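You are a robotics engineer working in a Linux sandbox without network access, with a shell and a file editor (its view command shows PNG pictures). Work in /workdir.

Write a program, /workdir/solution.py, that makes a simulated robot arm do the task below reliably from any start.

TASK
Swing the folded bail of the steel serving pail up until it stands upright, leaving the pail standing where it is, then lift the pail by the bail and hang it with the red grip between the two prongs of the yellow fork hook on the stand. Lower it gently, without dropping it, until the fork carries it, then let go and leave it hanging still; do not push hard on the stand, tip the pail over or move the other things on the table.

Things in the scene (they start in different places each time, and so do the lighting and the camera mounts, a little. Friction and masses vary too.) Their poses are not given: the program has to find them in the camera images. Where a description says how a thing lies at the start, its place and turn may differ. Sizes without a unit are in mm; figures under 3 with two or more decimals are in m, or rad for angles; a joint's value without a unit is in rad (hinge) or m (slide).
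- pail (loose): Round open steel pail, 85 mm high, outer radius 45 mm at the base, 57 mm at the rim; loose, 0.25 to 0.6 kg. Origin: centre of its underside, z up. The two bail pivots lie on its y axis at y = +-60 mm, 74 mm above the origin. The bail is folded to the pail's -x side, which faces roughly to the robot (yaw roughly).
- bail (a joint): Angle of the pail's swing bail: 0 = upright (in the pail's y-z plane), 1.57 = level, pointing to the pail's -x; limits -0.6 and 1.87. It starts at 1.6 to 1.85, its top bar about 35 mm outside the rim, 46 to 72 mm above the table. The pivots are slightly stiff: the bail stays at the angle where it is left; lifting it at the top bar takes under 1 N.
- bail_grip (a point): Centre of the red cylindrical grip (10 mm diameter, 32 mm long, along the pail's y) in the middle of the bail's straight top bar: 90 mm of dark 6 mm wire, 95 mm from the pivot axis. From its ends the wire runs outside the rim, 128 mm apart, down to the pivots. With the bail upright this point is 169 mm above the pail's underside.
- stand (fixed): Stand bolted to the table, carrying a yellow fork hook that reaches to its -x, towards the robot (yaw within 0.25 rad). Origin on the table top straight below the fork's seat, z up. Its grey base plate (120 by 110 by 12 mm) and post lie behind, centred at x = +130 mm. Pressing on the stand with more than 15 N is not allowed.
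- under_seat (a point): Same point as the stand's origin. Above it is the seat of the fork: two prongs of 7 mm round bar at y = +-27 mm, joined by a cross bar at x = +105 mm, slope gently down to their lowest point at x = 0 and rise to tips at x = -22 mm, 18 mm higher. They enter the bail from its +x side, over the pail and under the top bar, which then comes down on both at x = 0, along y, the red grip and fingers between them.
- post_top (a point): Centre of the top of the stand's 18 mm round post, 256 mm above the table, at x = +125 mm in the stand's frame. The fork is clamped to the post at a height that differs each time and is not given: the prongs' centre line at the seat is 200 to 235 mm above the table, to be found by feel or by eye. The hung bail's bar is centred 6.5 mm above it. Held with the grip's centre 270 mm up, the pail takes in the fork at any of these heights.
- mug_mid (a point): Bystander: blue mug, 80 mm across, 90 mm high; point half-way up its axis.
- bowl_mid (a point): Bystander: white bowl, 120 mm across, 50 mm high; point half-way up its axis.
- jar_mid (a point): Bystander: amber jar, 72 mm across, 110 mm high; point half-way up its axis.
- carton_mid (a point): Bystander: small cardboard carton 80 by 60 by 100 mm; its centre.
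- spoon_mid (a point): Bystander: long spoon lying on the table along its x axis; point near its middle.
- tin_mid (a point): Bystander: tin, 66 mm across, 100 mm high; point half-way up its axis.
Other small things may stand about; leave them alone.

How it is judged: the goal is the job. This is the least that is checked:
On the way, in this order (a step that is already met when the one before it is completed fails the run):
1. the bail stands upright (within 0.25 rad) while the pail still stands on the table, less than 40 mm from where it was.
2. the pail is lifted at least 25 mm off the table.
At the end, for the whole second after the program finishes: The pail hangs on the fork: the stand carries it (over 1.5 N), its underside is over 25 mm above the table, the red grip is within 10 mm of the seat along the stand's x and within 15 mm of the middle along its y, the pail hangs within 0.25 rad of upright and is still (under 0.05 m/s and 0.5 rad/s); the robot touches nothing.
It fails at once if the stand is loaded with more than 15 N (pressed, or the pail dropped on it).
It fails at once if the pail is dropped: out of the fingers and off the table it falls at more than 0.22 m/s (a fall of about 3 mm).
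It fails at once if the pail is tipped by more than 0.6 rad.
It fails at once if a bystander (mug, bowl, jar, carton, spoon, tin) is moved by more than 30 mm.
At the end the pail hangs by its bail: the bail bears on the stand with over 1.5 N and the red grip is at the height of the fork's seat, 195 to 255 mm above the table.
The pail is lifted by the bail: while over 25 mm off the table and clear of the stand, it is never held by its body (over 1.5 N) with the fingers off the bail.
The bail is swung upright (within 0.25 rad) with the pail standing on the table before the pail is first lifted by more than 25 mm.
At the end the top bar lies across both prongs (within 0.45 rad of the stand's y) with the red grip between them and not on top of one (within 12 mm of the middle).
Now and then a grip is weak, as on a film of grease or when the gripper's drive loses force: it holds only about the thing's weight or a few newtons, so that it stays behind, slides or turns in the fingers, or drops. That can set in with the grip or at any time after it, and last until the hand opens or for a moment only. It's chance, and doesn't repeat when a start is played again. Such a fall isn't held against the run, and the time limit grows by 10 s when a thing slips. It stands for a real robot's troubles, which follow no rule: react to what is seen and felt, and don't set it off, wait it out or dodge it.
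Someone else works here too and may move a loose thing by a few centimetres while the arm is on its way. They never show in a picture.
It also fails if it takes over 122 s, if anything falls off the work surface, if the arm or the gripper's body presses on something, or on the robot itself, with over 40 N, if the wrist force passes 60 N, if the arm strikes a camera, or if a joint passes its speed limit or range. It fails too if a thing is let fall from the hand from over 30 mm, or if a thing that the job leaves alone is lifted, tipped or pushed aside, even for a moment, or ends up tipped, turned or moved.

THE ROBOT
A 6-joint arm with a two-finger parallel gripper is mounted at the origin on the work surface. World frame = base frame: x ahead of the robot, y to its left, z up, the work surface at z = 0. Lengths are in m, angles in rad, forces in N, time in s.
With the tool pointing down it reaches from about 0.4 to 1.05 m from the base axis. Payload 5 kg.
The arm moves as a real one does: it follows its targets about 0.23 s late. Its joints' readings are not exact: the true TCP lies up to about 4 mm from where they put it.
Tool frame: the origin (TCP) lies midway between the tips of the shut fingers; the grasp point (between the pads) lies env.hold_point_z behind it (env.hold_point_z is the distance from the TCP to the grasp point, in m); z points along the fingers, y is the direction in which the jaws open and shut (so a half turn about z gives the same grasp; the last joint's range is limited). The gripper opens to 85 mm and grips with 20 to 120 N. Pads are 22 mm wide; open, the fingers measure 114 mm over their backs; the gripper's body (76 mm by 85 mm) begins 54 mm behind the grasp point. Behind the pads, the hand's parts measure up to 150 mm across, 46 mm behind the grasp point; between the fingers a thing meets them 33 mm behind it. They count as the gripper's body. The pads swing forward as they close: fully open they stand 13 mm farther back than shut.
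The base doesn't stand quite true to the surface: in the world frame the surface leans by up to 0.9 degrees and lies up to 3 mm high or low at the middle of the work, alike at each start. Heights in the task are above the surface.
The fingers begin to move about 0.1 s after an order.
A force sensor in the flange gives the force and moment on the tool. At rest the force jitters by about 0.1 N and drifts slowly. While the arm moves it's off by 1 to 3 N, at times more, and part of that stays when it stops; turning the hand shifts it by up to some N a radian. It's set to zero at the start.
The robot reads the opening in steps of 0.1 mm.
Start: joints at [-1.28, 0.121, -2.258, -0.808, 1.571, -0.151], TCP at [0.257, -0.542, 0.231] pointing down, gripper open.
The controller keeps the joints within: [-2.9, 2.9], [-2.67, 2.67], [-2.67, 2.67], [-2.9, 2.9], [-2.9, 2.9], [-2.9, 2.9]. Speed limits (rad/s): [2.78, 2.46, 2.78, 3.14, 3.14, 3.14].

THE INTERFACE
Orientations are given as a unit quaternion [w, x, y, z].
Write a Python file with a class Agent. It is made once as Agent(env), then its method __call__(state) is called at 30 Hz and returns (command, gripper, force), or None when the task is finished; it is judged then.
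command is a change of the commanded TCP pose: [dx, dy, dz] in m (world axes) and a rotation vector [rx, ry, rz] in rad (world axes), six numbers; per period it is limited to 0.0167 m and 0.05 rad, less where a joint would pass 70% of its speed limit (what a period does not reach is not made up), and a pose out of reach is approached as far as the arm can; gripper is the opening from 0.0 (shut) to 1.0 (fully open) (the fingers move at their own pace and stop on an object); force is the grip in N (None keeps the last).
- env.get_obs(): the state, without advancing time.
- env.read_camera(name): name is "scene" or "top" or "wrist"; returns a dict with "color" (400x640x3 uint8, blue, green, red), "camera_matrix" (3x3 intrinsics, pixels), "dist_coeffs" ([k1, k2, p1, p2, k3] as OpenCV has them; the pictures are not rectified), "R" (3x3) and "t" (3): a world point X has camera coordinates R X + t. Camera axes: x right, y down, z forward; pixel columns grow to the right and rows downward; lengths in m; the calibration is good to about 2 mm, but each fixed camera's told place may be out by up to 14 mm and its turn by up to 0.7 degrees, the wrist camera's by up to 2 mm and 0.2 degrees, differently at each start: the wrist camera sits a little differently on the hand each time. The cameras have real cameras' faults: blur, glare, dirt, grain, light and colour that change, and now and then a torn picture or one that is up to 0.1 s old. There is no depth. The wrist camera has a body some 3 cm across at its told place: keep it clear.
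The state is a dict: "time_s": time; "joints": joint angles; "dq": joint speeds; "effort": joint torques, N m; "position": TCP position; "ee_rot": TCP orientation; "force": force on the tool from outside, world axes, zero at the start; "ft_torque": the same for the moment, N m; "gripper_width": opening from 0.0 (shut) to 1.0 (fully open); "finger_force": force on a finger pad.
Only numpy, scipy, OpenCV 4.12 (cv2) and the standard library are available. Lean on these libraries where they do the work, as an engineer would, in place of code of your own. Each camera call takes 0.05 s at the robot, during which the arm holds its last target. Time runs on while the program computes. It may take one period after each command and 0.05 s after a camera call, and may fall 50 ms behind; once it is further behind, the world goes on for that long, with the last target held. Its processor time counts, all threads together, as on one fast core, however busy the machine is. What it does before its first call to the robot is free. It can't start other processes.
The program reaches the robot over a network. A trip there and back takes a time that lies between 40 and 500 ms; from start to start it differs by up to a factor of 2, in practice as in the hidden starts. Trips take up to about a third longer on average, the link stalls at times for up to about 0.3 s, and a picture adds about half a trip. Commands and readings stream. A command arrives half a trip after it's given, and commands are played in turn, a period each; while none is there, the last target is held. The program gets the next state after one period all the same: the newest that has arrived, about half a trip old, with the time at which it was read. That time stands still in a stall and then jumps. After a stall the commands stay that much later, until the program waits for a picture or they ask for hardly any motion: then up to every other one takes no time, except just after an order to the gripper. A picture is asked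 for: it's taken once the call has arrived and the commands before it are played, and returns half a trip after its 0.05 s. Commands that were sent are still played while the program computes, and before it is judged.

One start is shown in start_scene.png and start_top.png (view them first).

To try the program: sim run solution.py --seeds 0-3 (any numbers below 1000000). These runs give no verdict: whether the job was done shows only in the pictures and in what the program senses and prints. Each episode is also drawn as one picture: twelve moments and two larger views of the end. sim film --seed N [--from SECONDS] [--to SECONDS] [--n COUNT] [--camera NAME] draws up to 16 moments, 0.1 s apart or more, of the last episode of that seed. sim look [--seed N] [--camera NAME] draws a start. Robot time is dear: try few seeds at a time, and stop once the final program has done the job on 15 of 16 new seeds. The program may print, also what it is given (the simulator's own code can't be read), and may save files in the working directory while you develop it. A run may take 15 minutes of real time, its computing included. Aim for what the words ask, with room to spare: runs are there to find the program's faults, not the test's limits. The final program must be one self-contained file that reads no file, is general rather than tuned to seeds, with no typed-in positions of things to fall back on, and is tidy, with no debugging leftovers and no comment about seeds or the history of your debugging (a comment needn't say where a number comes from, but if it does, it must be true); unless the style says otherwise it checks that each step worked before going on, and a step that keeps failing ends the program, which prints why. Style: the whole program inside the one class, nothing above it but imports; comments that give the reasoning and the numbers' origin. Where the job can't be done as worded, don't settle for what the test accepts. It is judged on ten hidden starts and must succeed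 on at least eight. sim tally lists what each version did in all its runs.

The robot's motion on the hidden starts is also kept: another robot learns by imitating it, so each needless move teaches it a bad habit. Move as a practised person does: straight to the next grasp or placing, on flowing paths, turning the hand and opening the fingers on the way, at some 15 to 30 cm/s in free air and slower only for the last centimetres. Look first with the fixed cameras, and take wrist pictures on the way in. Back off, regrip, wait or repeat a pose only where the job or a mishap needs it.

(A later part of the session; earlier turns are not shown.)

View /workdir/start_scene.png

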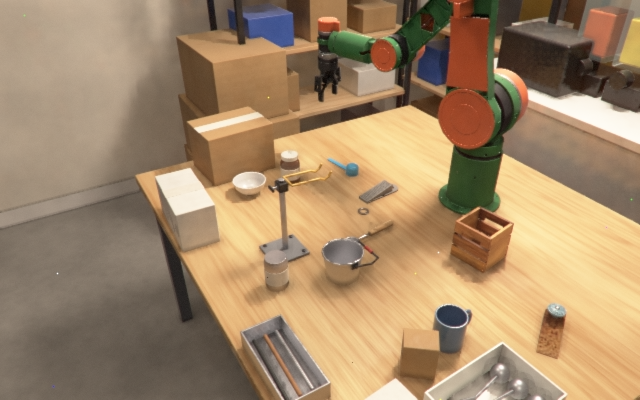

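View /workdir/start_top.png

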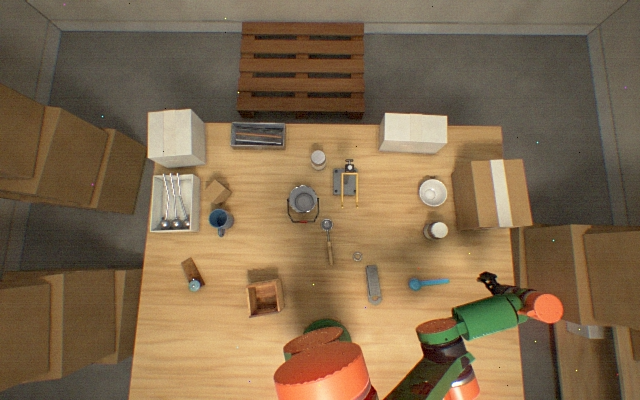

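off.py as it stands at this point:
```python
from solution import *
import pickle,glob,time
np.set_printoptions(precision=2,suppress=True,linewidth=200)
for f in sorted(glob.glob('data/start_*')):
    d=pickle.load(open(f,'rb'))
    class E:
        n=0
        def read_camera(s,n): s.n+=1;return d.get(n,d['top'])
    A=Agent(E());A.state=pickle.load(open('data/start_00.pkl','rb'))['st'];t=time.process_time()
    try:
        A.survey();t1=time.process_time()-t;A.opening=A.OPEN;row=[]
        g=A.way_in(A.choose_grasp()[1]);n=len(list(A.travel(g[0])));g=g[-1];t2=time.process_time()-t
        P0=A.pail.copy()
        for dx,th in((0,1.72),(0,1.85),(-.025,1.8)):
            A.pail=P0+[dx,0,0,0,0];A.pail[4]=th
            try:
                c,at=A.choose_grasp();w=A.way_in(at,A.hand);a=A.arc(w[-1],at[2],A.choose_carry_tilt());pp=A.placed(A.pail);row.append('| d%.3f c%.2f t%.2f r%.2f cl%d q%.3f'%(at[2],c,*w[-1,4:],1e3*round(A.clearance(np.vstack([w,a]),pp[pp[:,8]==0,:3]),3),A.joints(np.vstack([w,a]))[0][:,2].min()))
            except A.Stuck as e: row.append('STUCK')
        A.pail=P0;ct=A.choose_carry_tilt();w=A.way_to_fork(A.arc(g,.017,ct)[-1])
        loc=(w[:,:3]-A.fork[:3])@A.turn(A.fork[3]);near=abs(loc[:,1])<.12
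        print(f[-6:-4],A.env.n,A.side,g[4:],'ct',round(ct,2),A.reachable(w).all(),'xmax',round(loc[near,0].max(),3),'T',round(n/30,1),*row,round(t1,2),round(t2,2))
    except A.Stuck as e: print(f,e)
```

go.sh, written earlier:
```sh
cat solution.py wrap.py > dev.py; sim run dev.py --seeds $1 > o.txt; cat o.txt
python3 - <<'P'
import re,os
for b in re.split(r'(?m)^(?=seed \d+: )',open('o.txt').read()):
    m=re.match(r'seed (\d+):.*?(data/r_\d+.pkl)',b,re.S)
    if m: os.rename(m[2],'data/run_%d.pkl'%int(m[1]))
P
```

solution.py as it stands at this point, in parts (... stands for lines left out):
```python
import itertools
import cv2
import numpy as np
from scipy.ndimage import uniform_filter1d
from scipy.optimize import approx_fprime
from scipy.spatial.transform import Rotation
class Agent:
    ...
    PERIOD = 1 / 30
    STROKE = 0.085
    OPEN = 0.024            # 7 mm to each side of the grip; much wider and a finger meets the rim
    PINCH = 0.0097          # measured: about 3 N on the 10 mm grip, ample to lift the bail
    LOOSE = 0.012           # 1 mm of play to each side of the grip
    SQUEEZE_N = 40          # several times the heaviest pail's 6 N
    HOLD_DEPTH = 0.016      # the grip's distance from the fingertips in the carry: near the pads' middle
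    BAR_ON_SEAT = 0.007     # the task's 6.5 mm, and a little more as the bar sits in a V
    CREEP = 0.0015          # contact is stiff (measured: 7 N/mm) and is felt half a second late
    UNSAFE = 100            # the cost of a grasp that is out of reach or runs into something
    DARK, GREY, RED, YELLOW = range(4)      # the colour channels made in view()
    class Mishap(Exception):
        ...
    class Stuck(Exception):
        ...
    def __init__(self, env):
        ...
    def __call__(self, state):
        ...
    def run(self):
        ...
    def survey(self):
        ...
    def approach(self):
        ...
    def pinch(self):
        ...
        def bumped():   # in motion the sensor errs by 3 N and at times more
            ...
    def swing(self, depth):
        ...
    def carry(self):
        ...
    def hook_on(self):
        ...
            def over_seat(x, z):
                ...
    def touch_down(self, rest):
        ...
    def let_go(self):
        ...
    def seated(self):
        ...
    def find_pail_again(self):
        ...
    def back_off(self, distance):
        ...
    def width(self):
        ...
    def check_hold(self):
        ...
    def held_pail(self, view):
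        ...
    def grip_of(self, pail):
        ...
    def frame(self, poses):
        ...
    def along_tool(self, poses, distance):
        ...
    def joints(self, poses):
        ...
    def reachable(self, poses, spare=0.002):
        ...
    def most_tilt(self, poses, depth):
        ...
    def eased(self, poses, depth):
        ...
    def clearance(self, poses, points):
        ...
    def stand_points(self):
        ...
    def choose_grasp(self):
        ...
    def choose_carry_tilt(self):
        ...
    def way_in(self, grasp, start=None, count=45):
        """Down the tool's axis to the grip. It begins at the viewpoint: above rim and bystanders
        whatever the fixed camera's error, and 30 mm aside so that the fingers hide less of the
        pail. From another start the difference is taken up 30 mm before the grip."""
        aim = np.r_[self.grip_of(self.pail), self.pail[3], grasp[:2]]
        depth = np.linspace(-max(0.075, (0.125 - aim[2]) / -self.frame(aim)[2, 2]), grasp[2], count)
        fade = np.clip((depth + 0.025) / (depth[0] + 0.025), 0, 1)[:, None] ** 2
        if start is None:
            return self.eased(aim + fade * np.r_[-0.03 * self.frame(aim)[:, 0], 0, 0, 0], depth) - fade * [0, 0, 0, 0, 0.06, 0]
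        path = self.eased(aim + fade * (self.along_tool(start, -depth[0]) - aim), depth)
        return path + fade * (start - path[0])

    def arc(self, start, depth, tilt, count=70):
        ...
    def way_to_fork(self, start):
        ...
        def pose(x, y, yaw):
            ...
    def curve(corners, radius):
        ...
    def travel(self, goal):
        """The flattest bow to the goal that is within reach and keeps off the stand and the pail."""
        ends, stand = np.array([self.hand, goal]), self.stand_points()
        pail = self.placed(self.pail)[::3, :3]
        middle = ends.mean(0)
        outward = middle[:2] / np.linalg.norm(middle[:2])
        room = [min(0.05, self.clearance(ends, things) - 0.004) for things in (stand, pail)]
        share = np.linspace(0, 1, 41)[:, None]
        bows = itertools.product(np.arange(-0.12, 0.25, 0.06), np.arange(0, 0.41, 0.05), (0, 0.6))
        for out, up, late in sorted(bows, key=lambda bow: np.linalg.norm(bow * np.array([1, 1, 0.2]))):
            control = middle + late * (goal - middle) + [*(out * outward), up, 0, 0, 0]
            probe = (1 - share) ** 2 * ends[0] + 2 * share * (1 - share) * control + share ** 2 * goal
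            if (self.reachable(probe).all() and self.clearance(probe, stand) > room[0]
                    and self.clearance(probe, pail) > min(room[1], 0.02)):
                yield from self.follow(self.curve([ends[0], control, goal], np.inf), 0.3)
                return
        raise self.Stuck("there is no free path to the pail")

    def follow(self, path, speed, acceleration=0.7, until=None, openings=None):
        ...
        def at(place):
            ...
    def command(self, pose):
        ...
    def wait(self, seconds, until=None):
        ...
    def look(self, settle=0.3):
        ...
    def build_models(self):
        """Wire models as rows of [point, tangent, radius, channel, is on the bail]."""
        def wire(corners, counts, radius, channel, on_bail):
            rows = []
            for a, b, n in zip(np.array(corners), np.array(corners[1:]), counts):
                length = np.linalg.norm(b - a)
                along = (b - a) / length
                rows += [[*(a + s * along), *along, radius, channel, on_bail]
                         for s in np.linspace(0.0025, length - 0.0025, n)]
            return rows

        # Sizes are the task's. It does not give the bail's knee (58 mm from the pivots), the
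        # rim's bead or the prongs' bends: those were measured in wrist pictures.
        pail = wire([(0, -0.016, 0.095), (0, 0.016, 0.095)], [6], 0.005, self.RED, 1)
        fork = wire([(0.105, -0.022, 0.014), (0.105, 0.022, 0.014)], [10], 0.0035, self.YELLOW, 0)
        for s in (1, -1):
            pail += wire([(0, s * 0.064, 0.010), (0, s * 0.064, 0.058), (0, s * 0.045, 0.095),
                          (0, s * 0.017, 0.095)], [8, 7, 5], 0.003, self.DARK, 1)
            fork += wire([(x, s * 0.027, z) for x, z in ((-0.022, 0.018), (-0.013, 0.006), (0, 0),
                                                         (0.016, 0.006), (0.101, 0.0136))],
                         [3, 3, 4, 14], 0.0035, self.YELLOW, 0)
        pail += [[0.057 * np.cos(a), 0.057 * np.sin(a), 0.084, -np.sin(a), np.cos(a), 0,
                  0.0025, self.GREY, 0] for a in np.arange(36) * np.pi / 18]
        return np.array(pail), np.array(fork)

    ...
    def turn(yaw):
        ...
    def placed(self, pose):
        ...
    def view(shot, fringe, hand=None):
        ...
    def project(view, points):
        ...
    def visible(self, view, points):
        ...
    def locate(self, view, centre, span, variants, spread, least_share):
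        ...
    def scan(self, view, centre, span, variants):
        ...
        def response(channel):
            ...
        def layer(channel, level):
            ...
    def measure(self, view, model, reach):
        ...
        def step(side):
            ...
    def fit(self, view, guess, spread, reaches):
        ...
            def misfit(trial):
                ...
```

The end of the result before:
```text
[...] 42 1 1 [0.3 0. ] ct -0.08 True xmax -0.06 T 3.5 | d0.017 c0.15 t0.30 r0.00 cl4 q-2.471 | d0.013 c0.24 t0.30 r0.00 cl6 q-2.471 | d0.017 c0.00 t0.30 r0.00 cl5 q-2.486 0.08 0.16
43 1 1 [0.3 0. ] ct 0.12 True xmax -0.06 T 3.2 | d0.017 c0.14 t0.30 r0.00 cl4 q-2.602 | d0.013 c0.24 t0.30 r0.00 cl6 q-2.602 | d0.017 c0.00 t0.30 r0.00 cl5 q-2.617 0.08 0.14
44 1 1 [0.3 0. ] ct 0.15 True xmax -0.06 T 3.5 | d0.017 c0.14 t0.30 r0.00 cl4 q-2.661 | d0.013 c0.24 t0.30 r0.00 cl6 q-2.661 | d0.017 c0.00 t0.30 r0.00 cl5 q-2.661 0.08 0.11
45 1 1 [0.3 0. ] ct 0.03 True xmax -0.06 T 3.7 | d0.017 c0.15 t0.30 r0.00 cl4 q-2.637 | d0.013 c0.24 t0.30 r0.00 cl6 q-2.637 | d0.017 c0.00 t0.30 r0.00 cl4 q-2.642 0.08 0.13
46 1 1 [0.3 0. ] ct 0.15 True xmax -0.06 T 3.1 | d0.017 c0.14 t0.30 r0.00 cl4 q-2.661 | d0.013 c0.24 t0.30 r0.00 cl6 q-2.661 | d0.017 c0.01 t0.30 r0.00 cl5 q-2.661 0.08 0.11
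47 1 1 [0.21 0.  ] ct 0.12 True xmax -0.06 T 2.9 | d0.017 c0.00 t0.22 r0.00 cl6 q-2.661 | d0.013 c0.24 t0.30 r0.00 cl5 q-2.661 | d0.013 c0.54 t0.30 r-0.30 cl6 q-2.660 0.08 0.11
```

```bash
cd /workdir; python3 - <<'E'
exec(open('ed.py').read())
rep("-max(0.075, (0.125","-max(0.085, (0.125")
rep("np.clip((depth + 0.025) / (depth[0] + 0.025), 0, 1)","np.clip((depth + 0.035) / (depth[0] + 0.035), 0, 1)")
rep("taken up 30 mm before the grip","taken up before the fingertips reach the rim")
save()
E
cat > t5.py <<'E'
from solution import *
import pickle
np.set_printoptions(precision=3,suppress=True,linewidth=200)
d=pickle.load(open('data/start_06.pkl','rb'))
class E:
    def read_camera(s,n): return d['top']
A=Agent(E());A.state=d['st'];A.survey();c,g=A.choose_grasp();w=A.way_in(g);print(A.side,c,g,w[0],w[-1],A.joints(w[::6]),A.clearance(w[:1],A.stand_points()))
p=np.linspace(A.hand,w[0],11);print(A.joints(p))
for A.side in(1,-1): print(A.choose_grasp())
E
python3 t5.py
```

```text
-1 0.75 (0.44999999999999996, np.float64(-0.6), 0.017) [ 0.393  0.187  0.111 -0.08   0.36  -0.6  ] [ 0.415  0.101  0.047 -0.08   0.45  -0.6  ] (array([[ 0.569,  0.374, -2.645, -1.308,  0.895,  2.382],
       [ 0.511,  0.357, -2.651, -1.293,  0.923,  2.302],
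       [ 0.467,  0.372, -2.656, -1.313,  0.939,  2.245],
       [ 0.435,  0.411, -2.66 , -1.358,  0.947,  2.203],
       [ 0.413,  0.475, -2.66 , -1.431,  0.949,  2.175],
       [ 0.395,  0.558, -2.66 , -1.53 ,  0.945,  2.154],
       [ 0.381,  0.671, -2.66 , -1.676,  0.931,  2.138],
       [ 0.394,  1.015, -2.633, -2.144,  0.849,  2.156]]), array([0.067, 0.065, 0.063, 0.06 , 0.058, 0.053, 0.046, 0.018])) 0.29985227299868067
(array([[-1.28 ,  0.121, -2.258, -0.809,  1.571, -0.151],
       [-1.233,  0.03 , -2.464, -0.981,  1.61 , -0.05 ],
       [-1.166, -0.025, -2.655, -1.184,  1.634,  0.075],
       [-1.069,  0.011, -2.826, -1.466,  1.636,  0.232],
       [-0.925,  0.307, -2.954, -1.967,  1.603,  0.434],
       [-0.714,  0.968, -2.989, -2.731,  1.519,  0.694],
       [-0.43 ,  1.313, -2.954, -3.068,  1.377,  1.015],
       [-0.111,  1.24 , -2.924, -2.92 ,  1.205,  1.376],
       [ 0.177,  0.906, -2.895, -2.437,  1.053,  1.74 ],
       [ 0.403,  0.544, -2.808, -1.822,  0.951,  2.079],
       [ 0.569,  0.374, -2.645, -1.308,  0.895,  2.382]]), array([ 0.201,  0.127,  0.057, -0.006, -0.059, -0.094, -0.106, -0.095, -0.061, -0.006,  0.067]))
(np.float64(0.964535518724744), (0.3, np.float64(-0.6), 0.017))
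(np.float64(0.75), (0.44999999999999996, np.float64(-0.6), 0.017))
```

```bash
cd /workdir; python3 - <<'E'
exec(open('ed.py').read())
rep("np.arange(-0.12, 0.25, 0.06), np.arange(0, 0.41, 0.05), (0, 0.6)","np.arange(-0.12, 0.55, 0.06), np.arange(0, 0.51, 0.05), (0, 0.6)")
save()
E
OMP_NUM_THREADS=1 python3 off.py | grep -E "^(06|16|17|34|31|47|data)|STUCK|c10|c20|c30"; bash go.sh 6,16,28,34; python3 an.py 6 16 28 34
```

View /workdir/m.png

```text
06 1 -1 [ 0.45 -0.6 ] ct 0.15 True xmax -0.06 T 4.1 | d0.017 c0.75 t0.45 r-0.60 cl3 q-2.665 | d0.017 c0.90 t0.48 r-0.60 cl4 q-2.661 | d0.017 c1.23 t0.45 r-0.90 cl3 q-2.660 0.67 0.98
16 1 1 [0.27 0.6 ] ct 0.15 True xmax -0.051 T 2.7 | d0.013 c0.92 t0.27 r0.60 cl5 q-2.660 | d0.010 c1.47 t0.30 r0.60 cl3 q-2.660 | d0.010 c101.76 t0.16 r0.60 cl1 q-2.660 0.95 1.33
17 1 1 [ 0.3 -0.3] ct 0.1 True xmax -0.06 T 3.0 | d0.017 c0.30 t0.30 r-0.30 cl5 q-2.661 | d0.017 c0.45 t0.45 r-0.30 cl5 q-2.660 | d0.017 c1.09 t0.45 r-0.60 cl3 q-2.660 0.13 0.18
31 1 -1 [0.16 0.  ] ct 0.15 True xmax -0.06 T 2.3 | d0.017 c0.00 t0.16 r0.00 cl5 q-2.661 | d0.017 c0.18 t0.36 r0.00 cl4 q-2.662 | d0.010 c1.19 t0.23 r0.45 cl4 q-2.660 0.08 0.1
34 1 1 [ 0.3  -0.45] ct 0.15 True xmax -0.05 T 3.3 | d0.017 c0.45 t0.30 r-0.45 cl5 q-2.667 | d0.010 c1.06 t0.36 r-0.45 cl6 q-2.661 | d0.017 c1.65 t0.45 r-0.75 cl3 q-2.661 0.28 0.4
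47 1 1 [0.22 0.  ] ct 0.12 True xmax -0.06 T 2.9 | d0.017 c0.00 t0.22 r0.00 cl6 q-2.661 | d0.013 c0.24 t0.30 r0.00 cl5 q-2.661 | d0.013 c0.54 t0.30 r-0.30 cl6 q-2.660 0.08 0.1
seed 6: ran (21.46 s, 1.08 s of it while the program computed)
  peaks (forces smoothed over 0.04 s; joint_speed as a share of its limit): {'wrist_N': 8.2, 'joint_speed': 0.37}
  printed:
    grasp 0.42 [0.3  0.   0.01] data/r_534739.pkl
    Done: the pail hangs on the fork.
    data/r_534739.pkl appro 0.0 pinch 6.1 swing 8.4 carry 10.6 hook_ 12.6 touch 14.9 let_g 18.1
seed 16: ran (21.42 s, 1.67 s of it while the program computed)
  peaks (forces smoothed over 0.04 s; joint_speed as a share of its limit): {'wrist_N': 6.5, 'joint_speed': 0.39}; upsets: ['pail was moved 20 mm at 4.2 s']
  printed:
    grasp 0.87 [0.45  0.6   0.017] data/r_734170.pkl
    Done: the pail hangs on the fork.
    data/r_734170.pkl appro 0.0 pinch 5.0 swing 7.3 carry 9.6 hook_ 12.2 touch 14.6 let_g 18.1
seed 28: ran (21.12 s, 0.14 s of it while the program computed)
  peaks (forces smoothed over 0.04 s; joint_speed as a share of its limit): {'wrist_N': 5.47, 'joint_speed': 0.39}
  printed:
    grasp 0.15 [0.45  0.    0.017] data/r_249543.pkl
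    Done: the pail hangs on the fork.
    data/r_249543.pkl appro 0.0 pinch 4.5 swing 6.3 carry 8.6 hook_ 11.8 touch 14.0 let_g 17.9
seed 34: ran (21.9 s, 0.7 s of it while the program computed)
  peaks (forces smoothed over 0.04 s; joint_speed as a share of its limit): {'wrist_N': 5.38, 'joint_speed': 0.46}
  printed:
    grasp 0.87 [ 0.45 -0.3   0.01] data/r_596261.pkl
    Done: the pail hangs on the fork.
    data/r_596261.pkl appro 0.0 pinch 4.8 swing 7.4 carry 10.2 hook_ 13.2 touch 15.6 let_g 18.3
seed 6 drawn, picture: /workdir/pics/film_71_6.png
seed 16 drawn, picture: /workdir/pics/film_71_16.png
seed 28 drawn, picture: /workdir/pics/film_71_28.png
seed 34 drawn, picture: /workdir/pics/film_71_34.png
4 run
== seed 6 side -1
           0.0 [ 502.9  103.7    0.1  -80.  1718.2] 1.00 
           0.0 [583.4 -92.4 218.  -79.9] 1.00 
  approach 6.1 [ 504.7  105.5   -0.2  -79.5 1643.1] 0.87 
  swing    10.6 [501.3 106.6  -1.1 -76.7 -17.4] 0.79 inhand [ -0.8   1.6 -13.4]
  hook_on  13.3 [584.5 -91.6 199.6 -90.7] 0.96 
  hook_on  13.3 [519.4 -84.7  95.1 -71.3 -12.8] 0.79 inhand [ -1.8   1.2 -12.3]
  let_go   20.0 [582.9 -92.4  37.3 -89.9 -14.1] 0.77 off [-0.2 -1.   6.7]
  contact 3.2 mm below creep start, creep 3.1s base -5.0 peak +6.4
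  pinch N [2.2 2.7 2.8 2.6 2.1 0.1 0.1] grasp att [array([-0.2,  0. ])] carry [0.2 0. ] track [ 1.4  0.4 -2.5]
== seed 16 side 1
           0.0 [ 508.5  -96.5   -0.1  108.  1725.1] 1.00 
           0.0 [490.7 270.4 218.  143.2] 0.93 
  approach 5.0 [ 534.   -90.6   -0.2  100.4 1819.5] 0.90 
  swing    9.6 [533.1 -93.2  -2.1 124.9   8.8] 0.87 inhand [ -1.9  -1.  -12.9]
  hook_on  12.9 [493.4 279.8 204.5 178.9] 0.97 
  hook_on  12.9 [431.5 257.3  97.3 154.1  10.4] 0.88 inhand [ -3.5  -0.1 -13.5]
  let_go   20.0 [493.4 281.1  41.4 189.9  -2.9] 0.65 off [0.5 1.2 6. ]
  contact 3.9 mm below creep start, creep 3.5s base -4.9 peak +6.2
  pinch N [1.  3.2 5.8 3.3 0.2 0.3 0.1] grasp att [array([0.4, 0.6])] carry [0.1 0. ] track [ 1.4 -0.4 -1.9]
== seed 28 side 1
           0.0 [ 666.4  230.7   -0.1 -452.8 1725.8] 1.00 
           0.0 [ 466.2 -130.6  218.   228.5] 1.00 
  approach 4.5 [ 672.4  214.9   -0.5 -471.2 1847.7] 0.90 
  swing    8.6 [ 670.9  214.8   -3.3 -462.    24.7] 0.75 inhand [ -0.4  -1.7 -12.9]
  hook_on  12.4 [ 465.  -144.6  206.5  220.3] 0.67 
  hook_on  12.4 [ 410.2 -142.4   97.5  239.1   20.5] 0.78 inhand [  0.4  -0.7 -13.2]
  let_go   19.7 [ 465.2 -145.3   44.2  225.7    3.7] 0.74 off [-0.3 -0.7  6.7]
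  contact 3.5 mm below creep start, creep 3.9s base -3.4 peak +6.1
  pinch N [2.1 3.2 4.  2.9 0.2 0.1 0.2] grasp att [array([0.4, 0. ])] carry [-0.1  0. ] track [ 0.5 -0.5 -1.7]
== seed 34 side 1
           0.0 [ 455.2  268.2   -0.1  370.7 1725.7] 0.90 
           0.0 [ 569.8 -158.2  218.   205.2] 0.91 
  approach 4.8 [ 456.7  276.3   -1.   334.6 1861.6] 0.84 
  swing    10.2 [452.8 274.5  -3.2 324.8  -9.3] 0.79 inhand [ -0.6  -2.5 -14. ]
  hook_on  14.0 [ 563.4 -151.1  228.3  202.6] 0.95 
  hook_on  14.0 [ 507.6 -169.7   97.9  199.4   -5.4] 0.83 inhand [  0.8  -0.9 -14.4]
  let_go   20.5 [ 563.1 -152.6   65.5  206.3   -7.1] 0.88 off [ 0.1 -1.5  6.2]
  contact 2.7 mm below creep start, creep 2.8s base -4.6 peak +8.3
  pinch N [1.3 2.9 2.9 2.7 2.8 2.8 0.8] grasp att [array([ 0.3, -0.3])] carry [0.1 0. ] track [ 2.3  0.6 -8. ]
```

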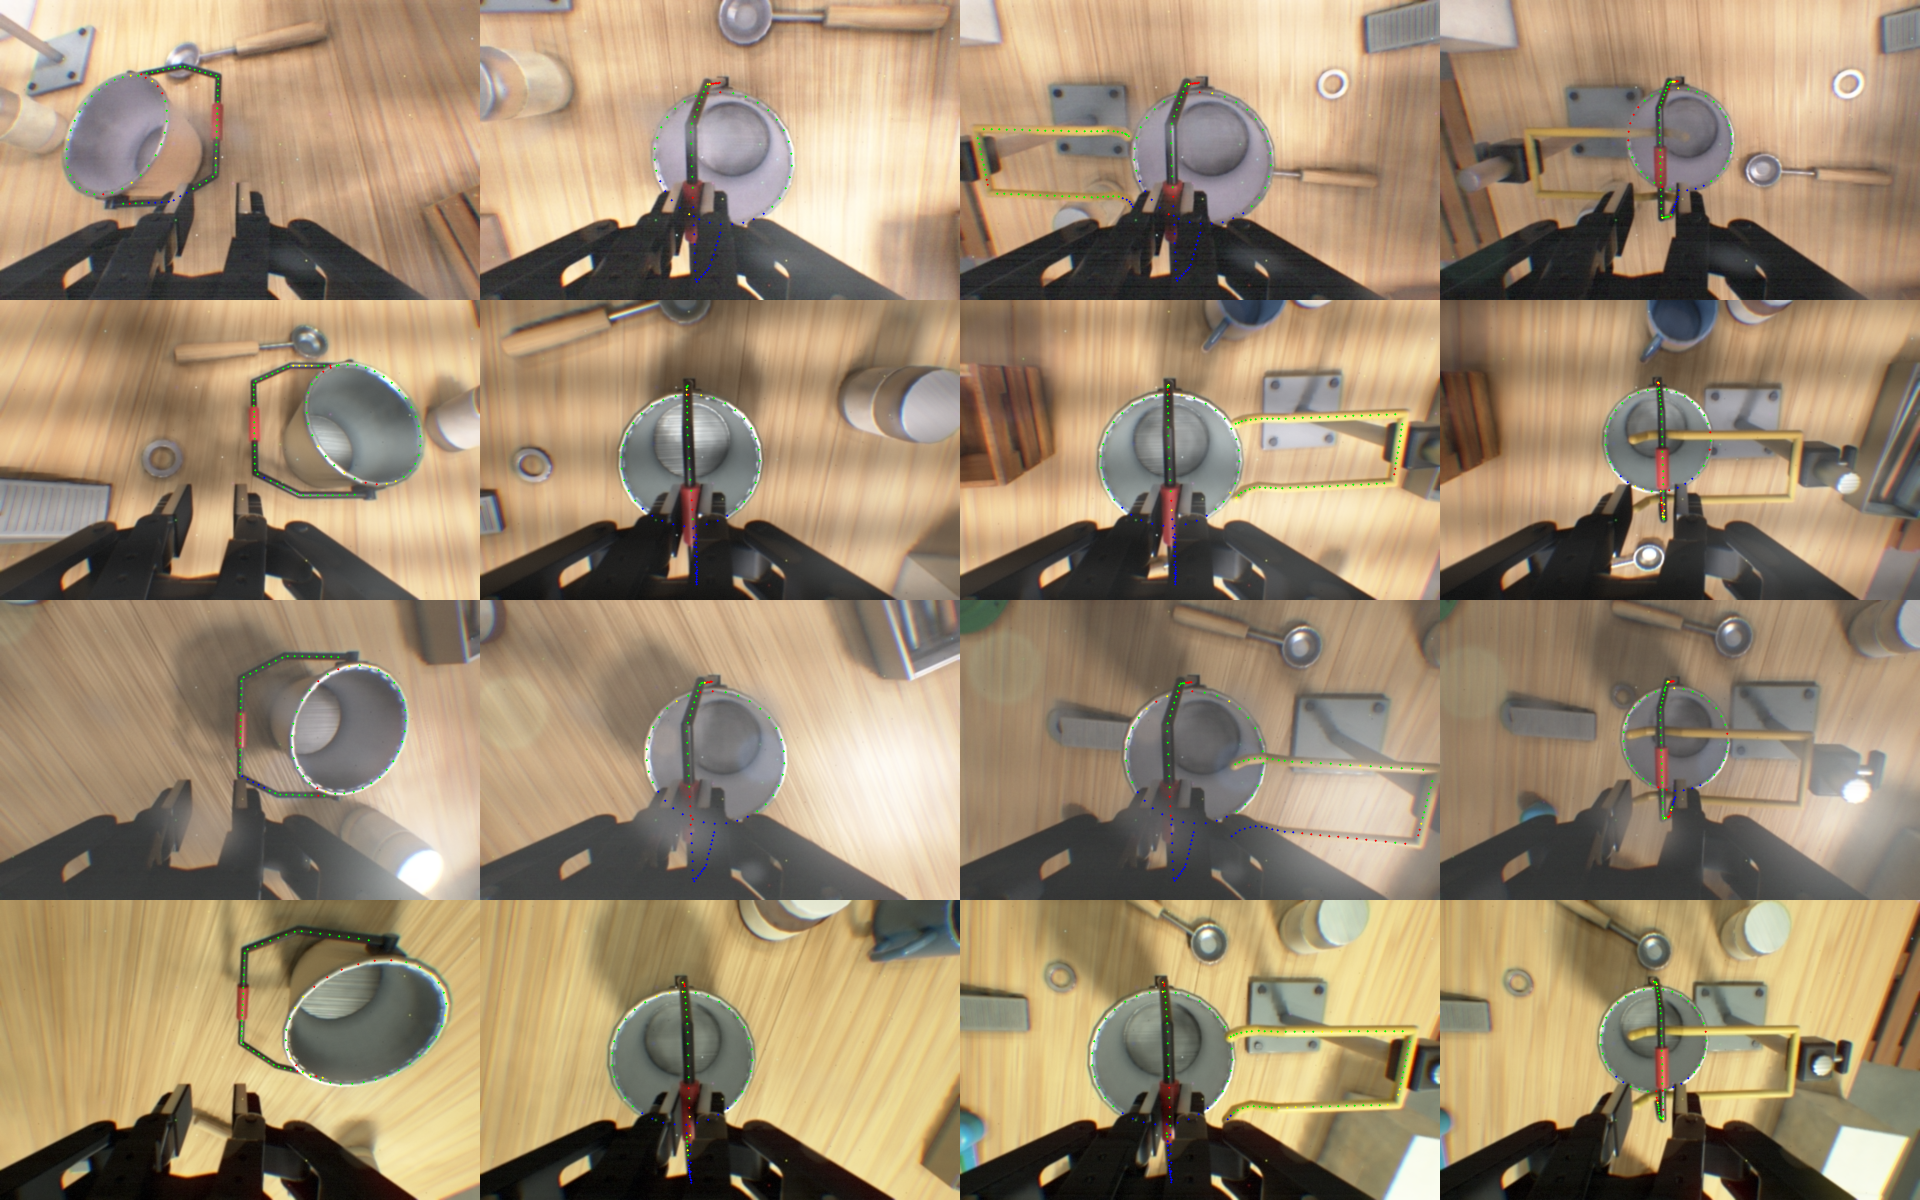

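```bash
cd /workdir; cat > t6.py <<'E'
import sys,pickle,numpy as np
from solution import Agent
np.set_printoptions(precision=1,suppress=True,linewidth=220)
D={sd:pickle.load(open('data/run_%s.pkl'%sd,'rb')) for sd in (1,6,16,28,34)}
for zr,R,br in((.084,.057,.0025),(.086,.057,.0025),(.085,.057,.0025),(.085,.0565,.0025),(.085,.057,.002),(.084,.057,.002),(.083,.057,.0025),(.084,.0575,.0025)):
    o=[]
    for sd,(F,L,side) in D.items():
        A=Agent(None);A.side=side;m=A.pail_parts[:,8]==0;A.pail_parts[m,2]=zr;A.pail_parts[m,:2]*=R/.057;A.pail_parts[m,6]=br;r=[]
        for tag,v,g,sp,re,(p,sh),t in F:
            if v['hand'] and len(g)==5:
                v=A.view(v,.005,v['hand']);p,sh=A.fit(v,g,sp,re)
                r+=[p[2]*1e3,sh*100] if tag in('approach','swing','let_go') else [((A.grip_of(p)-v['hand'][0])@v['hand'][1])[2]*1e3]
                if tag=='approach': r+=[A.grip_of(p)[2]*1e3]
        o.append(r)
    o=np.array(o);print(zr,R,br,'app z,sh,gripz | swing z,sh | depth | hung z,sh',o.mean(0),'sd diff',np.std(o[:,0]-o[:,3]).round(1))
E
python3 t6.py
```

```text
0.084 0.057 0.0025 app z,sh,gripz | swing z,sh | depth | hung z,sh [ -0.5  88.9  55.9  -2.4  78.9 -13.7  49.9  77.9] sd diff 0.6
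0.086 0.057 0.0025 app z,sh,gripz | swing z,sh | depth | hung z,sh [ -2.6  89.8  56.6  -4.3  78.1 -11.7  48.8  81.1] sd diff 0.4
0.085 0.057 0.0025 app z,sh,gripz | swing z,sh | depth | hung z,sh [ -1.5  90.4  56.3  -3.4  80.  -12.7  49.4  79.7] sd diff 0.5
0.085 0.0565 0.0025 app z,sh,gripz | swing z,sh | depth | hung z,sh [ -0.9  85.4  56.2  -1.6  75.4 -14.5  51.   76.1] sd diff 0.6
0.085 0.057 0.002 app z,sh,gripz | swing z,sh | depth | hung z,sh [ -0.7  85.   56.1  -1.5  75.4 -14.5  51.   76.1] sd diff 0.6
0.084 0.057 0.002 app z,sh,gripz | swing z,sh | depth | hung z,sh [  0.4  85.5  55.8  -0.6  76.9 -15.5  51.   71.7] sd diff 0.7
0.083 0.057 0.0025 app z,sh,gripz | swing z,sh | depth | hung z,sh [  0.6  87.6  55.8  -1.4  79.7 -14.7  50.4  77.6] sd diff 0.7
0.084 0.0575 0.0025 app z,sh,gripz | swing z,sh | depth | hung z,sh [ -1.   88.9  56.   -4.2  77.9 -11.9  48.3  83. ] sd diff 0.4
```

```bash
cd /workdir; python3 - <<'E'
exec(open('ed.py').read())
rep("0.057 * np.sin(a), 0.084,","0.057 * np.sin(a), 0.085,");rep("0.0025, self.GREY, 0]","0.0023, self.GREY, 0]")
save()
E
bash go.sh 100-107 | grep -v drawn; python3 an.py 100 101 102 103 104 105 106 107 | grep -v "^  *0.0"
```

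View /workdir/m.png

```text
seed 100: ran (19.87 s, 0.15 s of it while the program computed)
  peaks (forces smoothed over 0.04 s; joint_speed as a share of its limit): {'wrist_N': 3.83, 'joint_speed': 0.44}
  printed:
    grasp 0.0 [0.3   0.    0.017] data/r_8680.pkl
    Done: the pail hangs on the fork.
    data/r_8680.pkl appro 0.0 pinch 4.1 swing 6.1 carry 8.4 hook_ 10.5 touch 12.9 let_g 16.3
seed 101: ran (17.51 s, 0.12 s of it while the program computed)
  peaks (forces smoothed over 0.04 s; joint_speed as a share of its limit): {'wrist_N': 6.58, 'joint_speed': 0.37}
  printed:
    grasp 0.03 [0.3   0.    0.017] data/r_638514.pkl
    Done: the pail hangs on the fork.
    data/r_638514.pkl appro 0.0 pinch 2.7 swing 4.6 carry 6.7 hook_ 9.2 touch 11.4 let_g 14.4
seed 102: ran (20.87 s, 0.17 s of it while the program computed)
  peaks (forces smoothed over 0.04 s; joint_speed as a share of its limit): {'wrist_N': 6.38, 'joint_speed': 0.46}; upsets: ['pail was moved 26 mm at 3.3 s']
  printed:
    grasp 0.0 [0.3   0.    0.017] data/r_236947.pkl
    Done: the pail hangs on the fork.
    data/r_236947.pkl appro 0.0 pinch 4.3 swing 6.5 carry 8.7 hook_ 11.8 touch 14.0 let_g 17.5
seed 103: ran (19.22 s, 0.17 s of it while the program computed)
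  peaks (forces smoothed over 0.04 s; joint_speed as a share of its limit): {'wrist_N': 4.0, 'joint_speed': 0.33}; upsets: ['pail was moved 18 mm at 1.8 s']
  printed:
    grasp 0.15 [0.45  0.    0.017] data/r_157262.pkl
    Done: the pail hangs on the fork.
    data/r_157262.pkl appro 0.0 pinch 2.7 swing 4.7 carry 6.8 hook_ 9.5 touch 11.7 let_g 16.0
seed 104: ran (20.51 s, 0.17 s of it while the program computed)
  peaks (forces smoothed over 0.04 s; joint_speed as a share of its limit): {'wrist_N': 5.32, 'joint_speed': 0.4}
  printed:
    grasp 0.24 [0.3   0.    0.013] data/r_892136.pkl
    Done: the pail hangs on the fork.
    data/r_892136.pkl appro 0.0 pinch 4.6 swing 6.6 carry 8.9 hook_ 11.2 touch 13.6 let_g 17.1
seed 105: ran (21.27 s, 0.14 s of it while the program computed)
  peaks (forces smoothed over 0.04 s; joint_speed as a share of its limit): {'wrist_N': 4.81, 'joint_speed': 0.26}; upsets: ['pail was moved 29 mm at 3.8 s']
  printed:
    grasp 0.0 [0.3   0.    0.017] data/r_195771.pkl
    Done: the pail hangs on the fork.
    data/r_195771.pkl appro 0.0 pinch 4.5 swing 6.4 carry 8.8 hook_ 12.1 touch 14.5 let_g 17.8
seed 106: ran (18.27 s, 0.15 s of it while the program computed)
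  peaks (forces smoothed over 0.04 s; joint_speed as a share of its limit): {'wrist_N': 12.06, 'joint_speed': 0.27}
  printed:
    grasp 0.12 [0.3   0.    0.017] data/r_64726.pkl
    Done: the pail hangs on the fork.
    data/r_64726.pkl appro 0.0 pinch 3.4 swing 5.3 carry 7.4 hook_ 9.9 touch 12.0 let_g 15.1
seed 107: ran (20.16 s, 0.17 s of it while the program computed)
  peaks (forces smoothed over 0.04 s; joint_speed as a share of its limit): {'wrist_N': 6.93, 'joint_speed': 0.47}
  printed:
    grasp 0.24 [0.3   0.    0.013] data/r_528484.pkl
    Done: the pail hangs on the fork.
    data/r_528484.pkl appro 0.0 pinch 4.0 swing 6.2 carry 8.5 hook_ 11.5 touch 13.7 let_g 17.0
8 run
== seed 100 side 1
  approach 4.1 [ 606.7   86.9   -1.4 -376.5 1658.8] 0.95 
  swing    8.4 [ 606.4   87.1   -2.6 -398.    42.6] 0.75 inhand [  0.4  -3.1 -15.7]
  hook_on  11.3 [645.2 -87.8 231.2 201.7] 1.00 
  hook_on  11.3 [ 589.9 -115.7   99.1  191.    32.3] 0.87 inhand [  1.7  -0.8 -15.5]
  let_go   18.4 [646.3 -89.3  68.4 206.5   3.4] 0.81 off [ 0.4 -1.7  6.2]
  contact 3.6 mm below creep start, creep 3.4s base -1.9 peak +6.6
  pinch N [2.2 3.  3.  3.  0.7 0.1 0.1] grasp att [array([0.3, 0. ])] carry [0.1 0. ] track [ 2.   0.7 -7.6]
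== seed 101 side -1
  approach 2.7 [ 492.4 -225.6   -2.4  -41.  1670.7] 0.93 
  swing    6.7 [ 492.2 -226.9   -2.9  -28.6   36. ] 0.75 inhand [  1.5   2.1 -15.9]
  hook_on  9.8 [640.6 104.9 224.5 -67.9] 0.90 
  hook_on  9.8 [583.6 105.7  99.1 -58.   19.3] 0.78 inhand [  2.2   0.5 -15.5]
  let_go   16.1 [640.7 105.8  62.3 -64.1  -0.1] 0.81 off [0.  0.9 6.8]
  contact 3.3 mm below creep start, creep 3.0s base -5.2 peak +6.2
  pinch N [1.7 3.3 6.1 3.  0.2 0.1 0.1] grasp att [array([0., 0.])] carry [0.1 0. ] track [ 0.7 -0.3 -0.7]
== seed 102 side 1
  approach 4.3 [ 524.1  211.9   -4.4   -1.  1655.9] 0.95 
  swing    8.7 [524.5 211.2  -5.2  15.7  31.6] 0.86 inhand [ -0.5  -1.1 -15.9]
  hook_on  12.4 [ 514.6 -262.2  198.6   34.1] 0.93 
  hook_on  12.4 [ 470.1 -253.6   99.7   31.    39.6] 0.87 inhand [  1.1  -0.9 -15.9]
  let_go   19.5 [ 515.9 -263.2   35.6   40.4   10.4] 0.83 off [ 0.3 -1.1  5.9]
  contact 4.2 mm below creep start, creep 3.6s base -4.8 peak +6.1
  pinch N [1.5 2.9 3.2 3.  0.6 0.1 0.1] grasp att [array([0.3, 0. ])] carry [0.1 0. ] track [ 1.4  0.3 -1.5]
== seed 103 side -1
  approach 2.7 [ 545.6 -305.1   -2.9  250.6 1713.5] 0.91 
  swing    6.8 [ 544.  -305.6   -3.8  246.5   20.2] 0.85 inhand [  0.4   2.  -15.8]
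  hook_on  10.1 [506.2  46.2 214.7  71.1] 1.00 
  hook_on  10.1 [451.   59.7  98.8  91.2  18.1] 0.82 inhand [  1.7   1.1 -15.7]
  let_go   17.8 [505.5  46.7  48.8  69.7  -4.2] 0.80 off [-0.3  0.6  3.2]
  contact 5.0 mm below creep start, creep 4.2s base -3.2 peak +7.0
  pinch N [1.5 2.9 3.1 2.8 0.1 0.2 0.1] grasp att [array([0.4, 0. ])] carry [0.1 0. ] track [ 1.2  0.6 -1.4]
== seed 104 side 1
  approach 4.6 [ 599.2  159.9   -0.7 -296.7 1834.7] 0.95 
  swing    8.9 [ 598.1  160.2   -2.9 -275.6   13.4] 0.87 inhand [  0.2  -1.1 -14.3]
  hook_on  11.9 [546.8 -71.9 199.2 -38.8] 1.00 
  hook_on  11.9 [477.5 -56.5  97.7 -34.7  14.3] 0.90 inhand [  1.2  -0.2 -14.5]
  let_go   19.1 [547.  -72.3  36.2 -39.    3.1] 0.77 off [-0.1 -0.4  6. ]
  contact 4.0 mm below creep start, creep 3.6s base -3.4 peak +5.9
  pinch N [2.7 2.8 3.4 2.8 0.1 0.1 0.1] grasp att [array([0.3, 0. ])] carry [0.1 0. ] track [ 1.4  0.4 -2.1]
== seed 105 side 1
  approach 4.5 [ 687.4  243.5   -0.4   17.9 1676. ] 0.95 
  swing    8.8 [687.7 242.7  -1.8   8.1  16.2] 0.79 inhand [ -0.7  -0.3 -14.6]
  hook_on  12.9 [ 556.2 -279.6  215.8   29.4] 1.00 
  hook_on  12.9 [ 508.6 -258.9   98.6   11.2   18.8] 0.79 inhand [  2.2   1.  -14.7]
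  let_go   19.8 [ 559.3 -283.1   52.6   37.2    8.2] 0.74 off [ 2.2 -3.6  5.8]
  contact 3.6 mm below creep start, creep 3.3s base -3.4 peak +8.1
  pinch N [1.2 2.9 2.8 2.8 1.1 0.1 0.1] grasp att [array([0.3, 0. ])] carry [0.1 0. ] track [ 1.9  0.1 -6.3]
== seed 106 side -1
  approach 3.4 [ 692.7 -130.6   -0.7  -49.6 1610.2] 0.92 
  swing    7.4 [ 693.3 -129.9   -2.   -48.2   40.4] 0.79 inhand [ -0.5   1.8 -14.9]
  hook_on  10.5 [ 614.1  143.4  219.3 -161.4] 0.98 
  hook_on  10.5 [ 563.7  143.    98.2 -156.6   37.1] 0.78 inhand [  0.5   0.7 -14.4]
  let_go   16.9 [ 615.1  144.    56.3 -159.     6.3] 0.88 off [0.2 0.7 6.1]
  contact 3.3 mm below creep start, creep 3.0s base -2.3 peak +4.3
  pinch N [1.3 2.8 2.8 2.8 0.6 0.1] grasp att [array([0.3, 0. ])] carry [0.1 0. ] track [ 1.  -0.6 -0.9]
== seed 107 side 1
  approach 4.0 [ 557.7  221.2   -2.1  284.8 1829. ] 0.96 
  swing    8.5 [556.4 220.2  -3.2 267.4  17.1] 0.91 inhand [ -0.5  -1.  -15.8]
  hook_on  12.1 [ 596.5 -219.8  203.7  250.5] 0.97 
  hook_on  12.1 [ 536.6 -242.5   99.1  235.4   19.9] 0.90 inhand [  0.3  -0.2 -15.1]
  let_go   18.8 [ 596.9 -219.9   41.2  256.7   -3.3] 0.73 off [ 0.7 -0.2  6.4]
  contact 3.6 mm below creep start, creep 3.2s base -5.3 peak +6.1
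  pinch N [1.6 2.9 2.8 2.9 0.2 0.1 0.1] grasp att [array([0.3, 0. ])] carry [0.1 0. ] track [ 0.9  0.3 -0.7]
```

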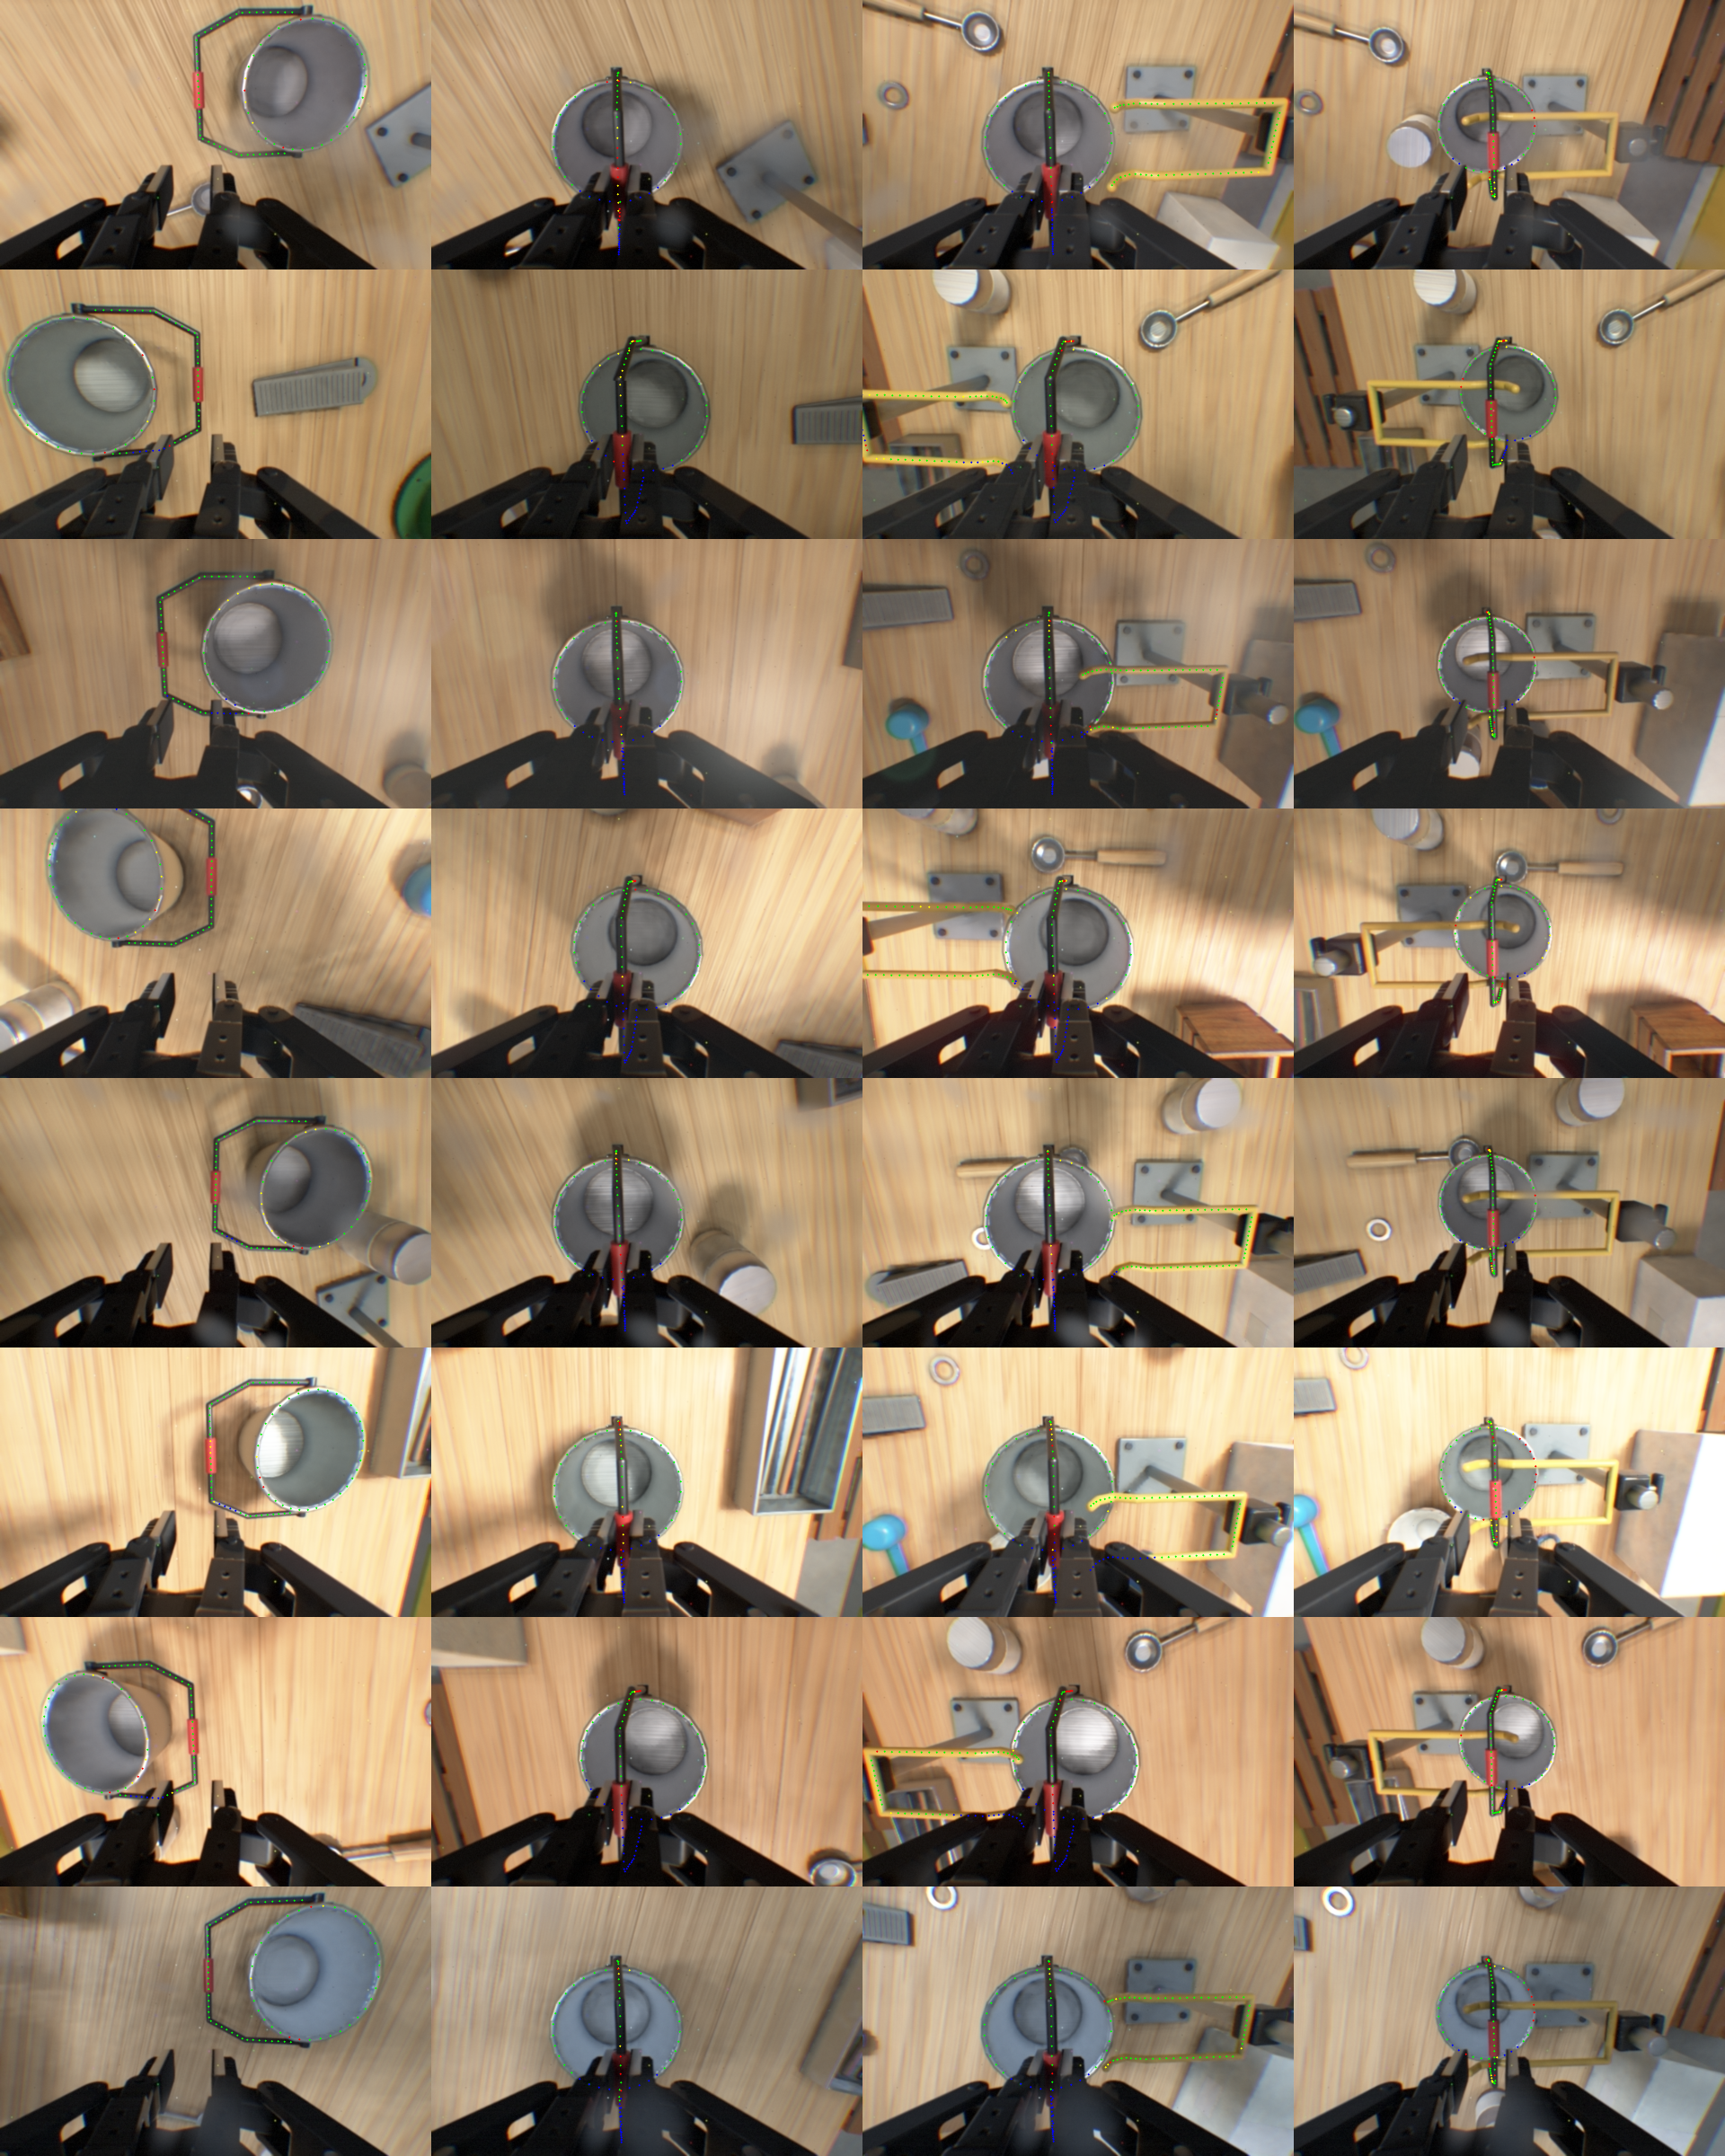

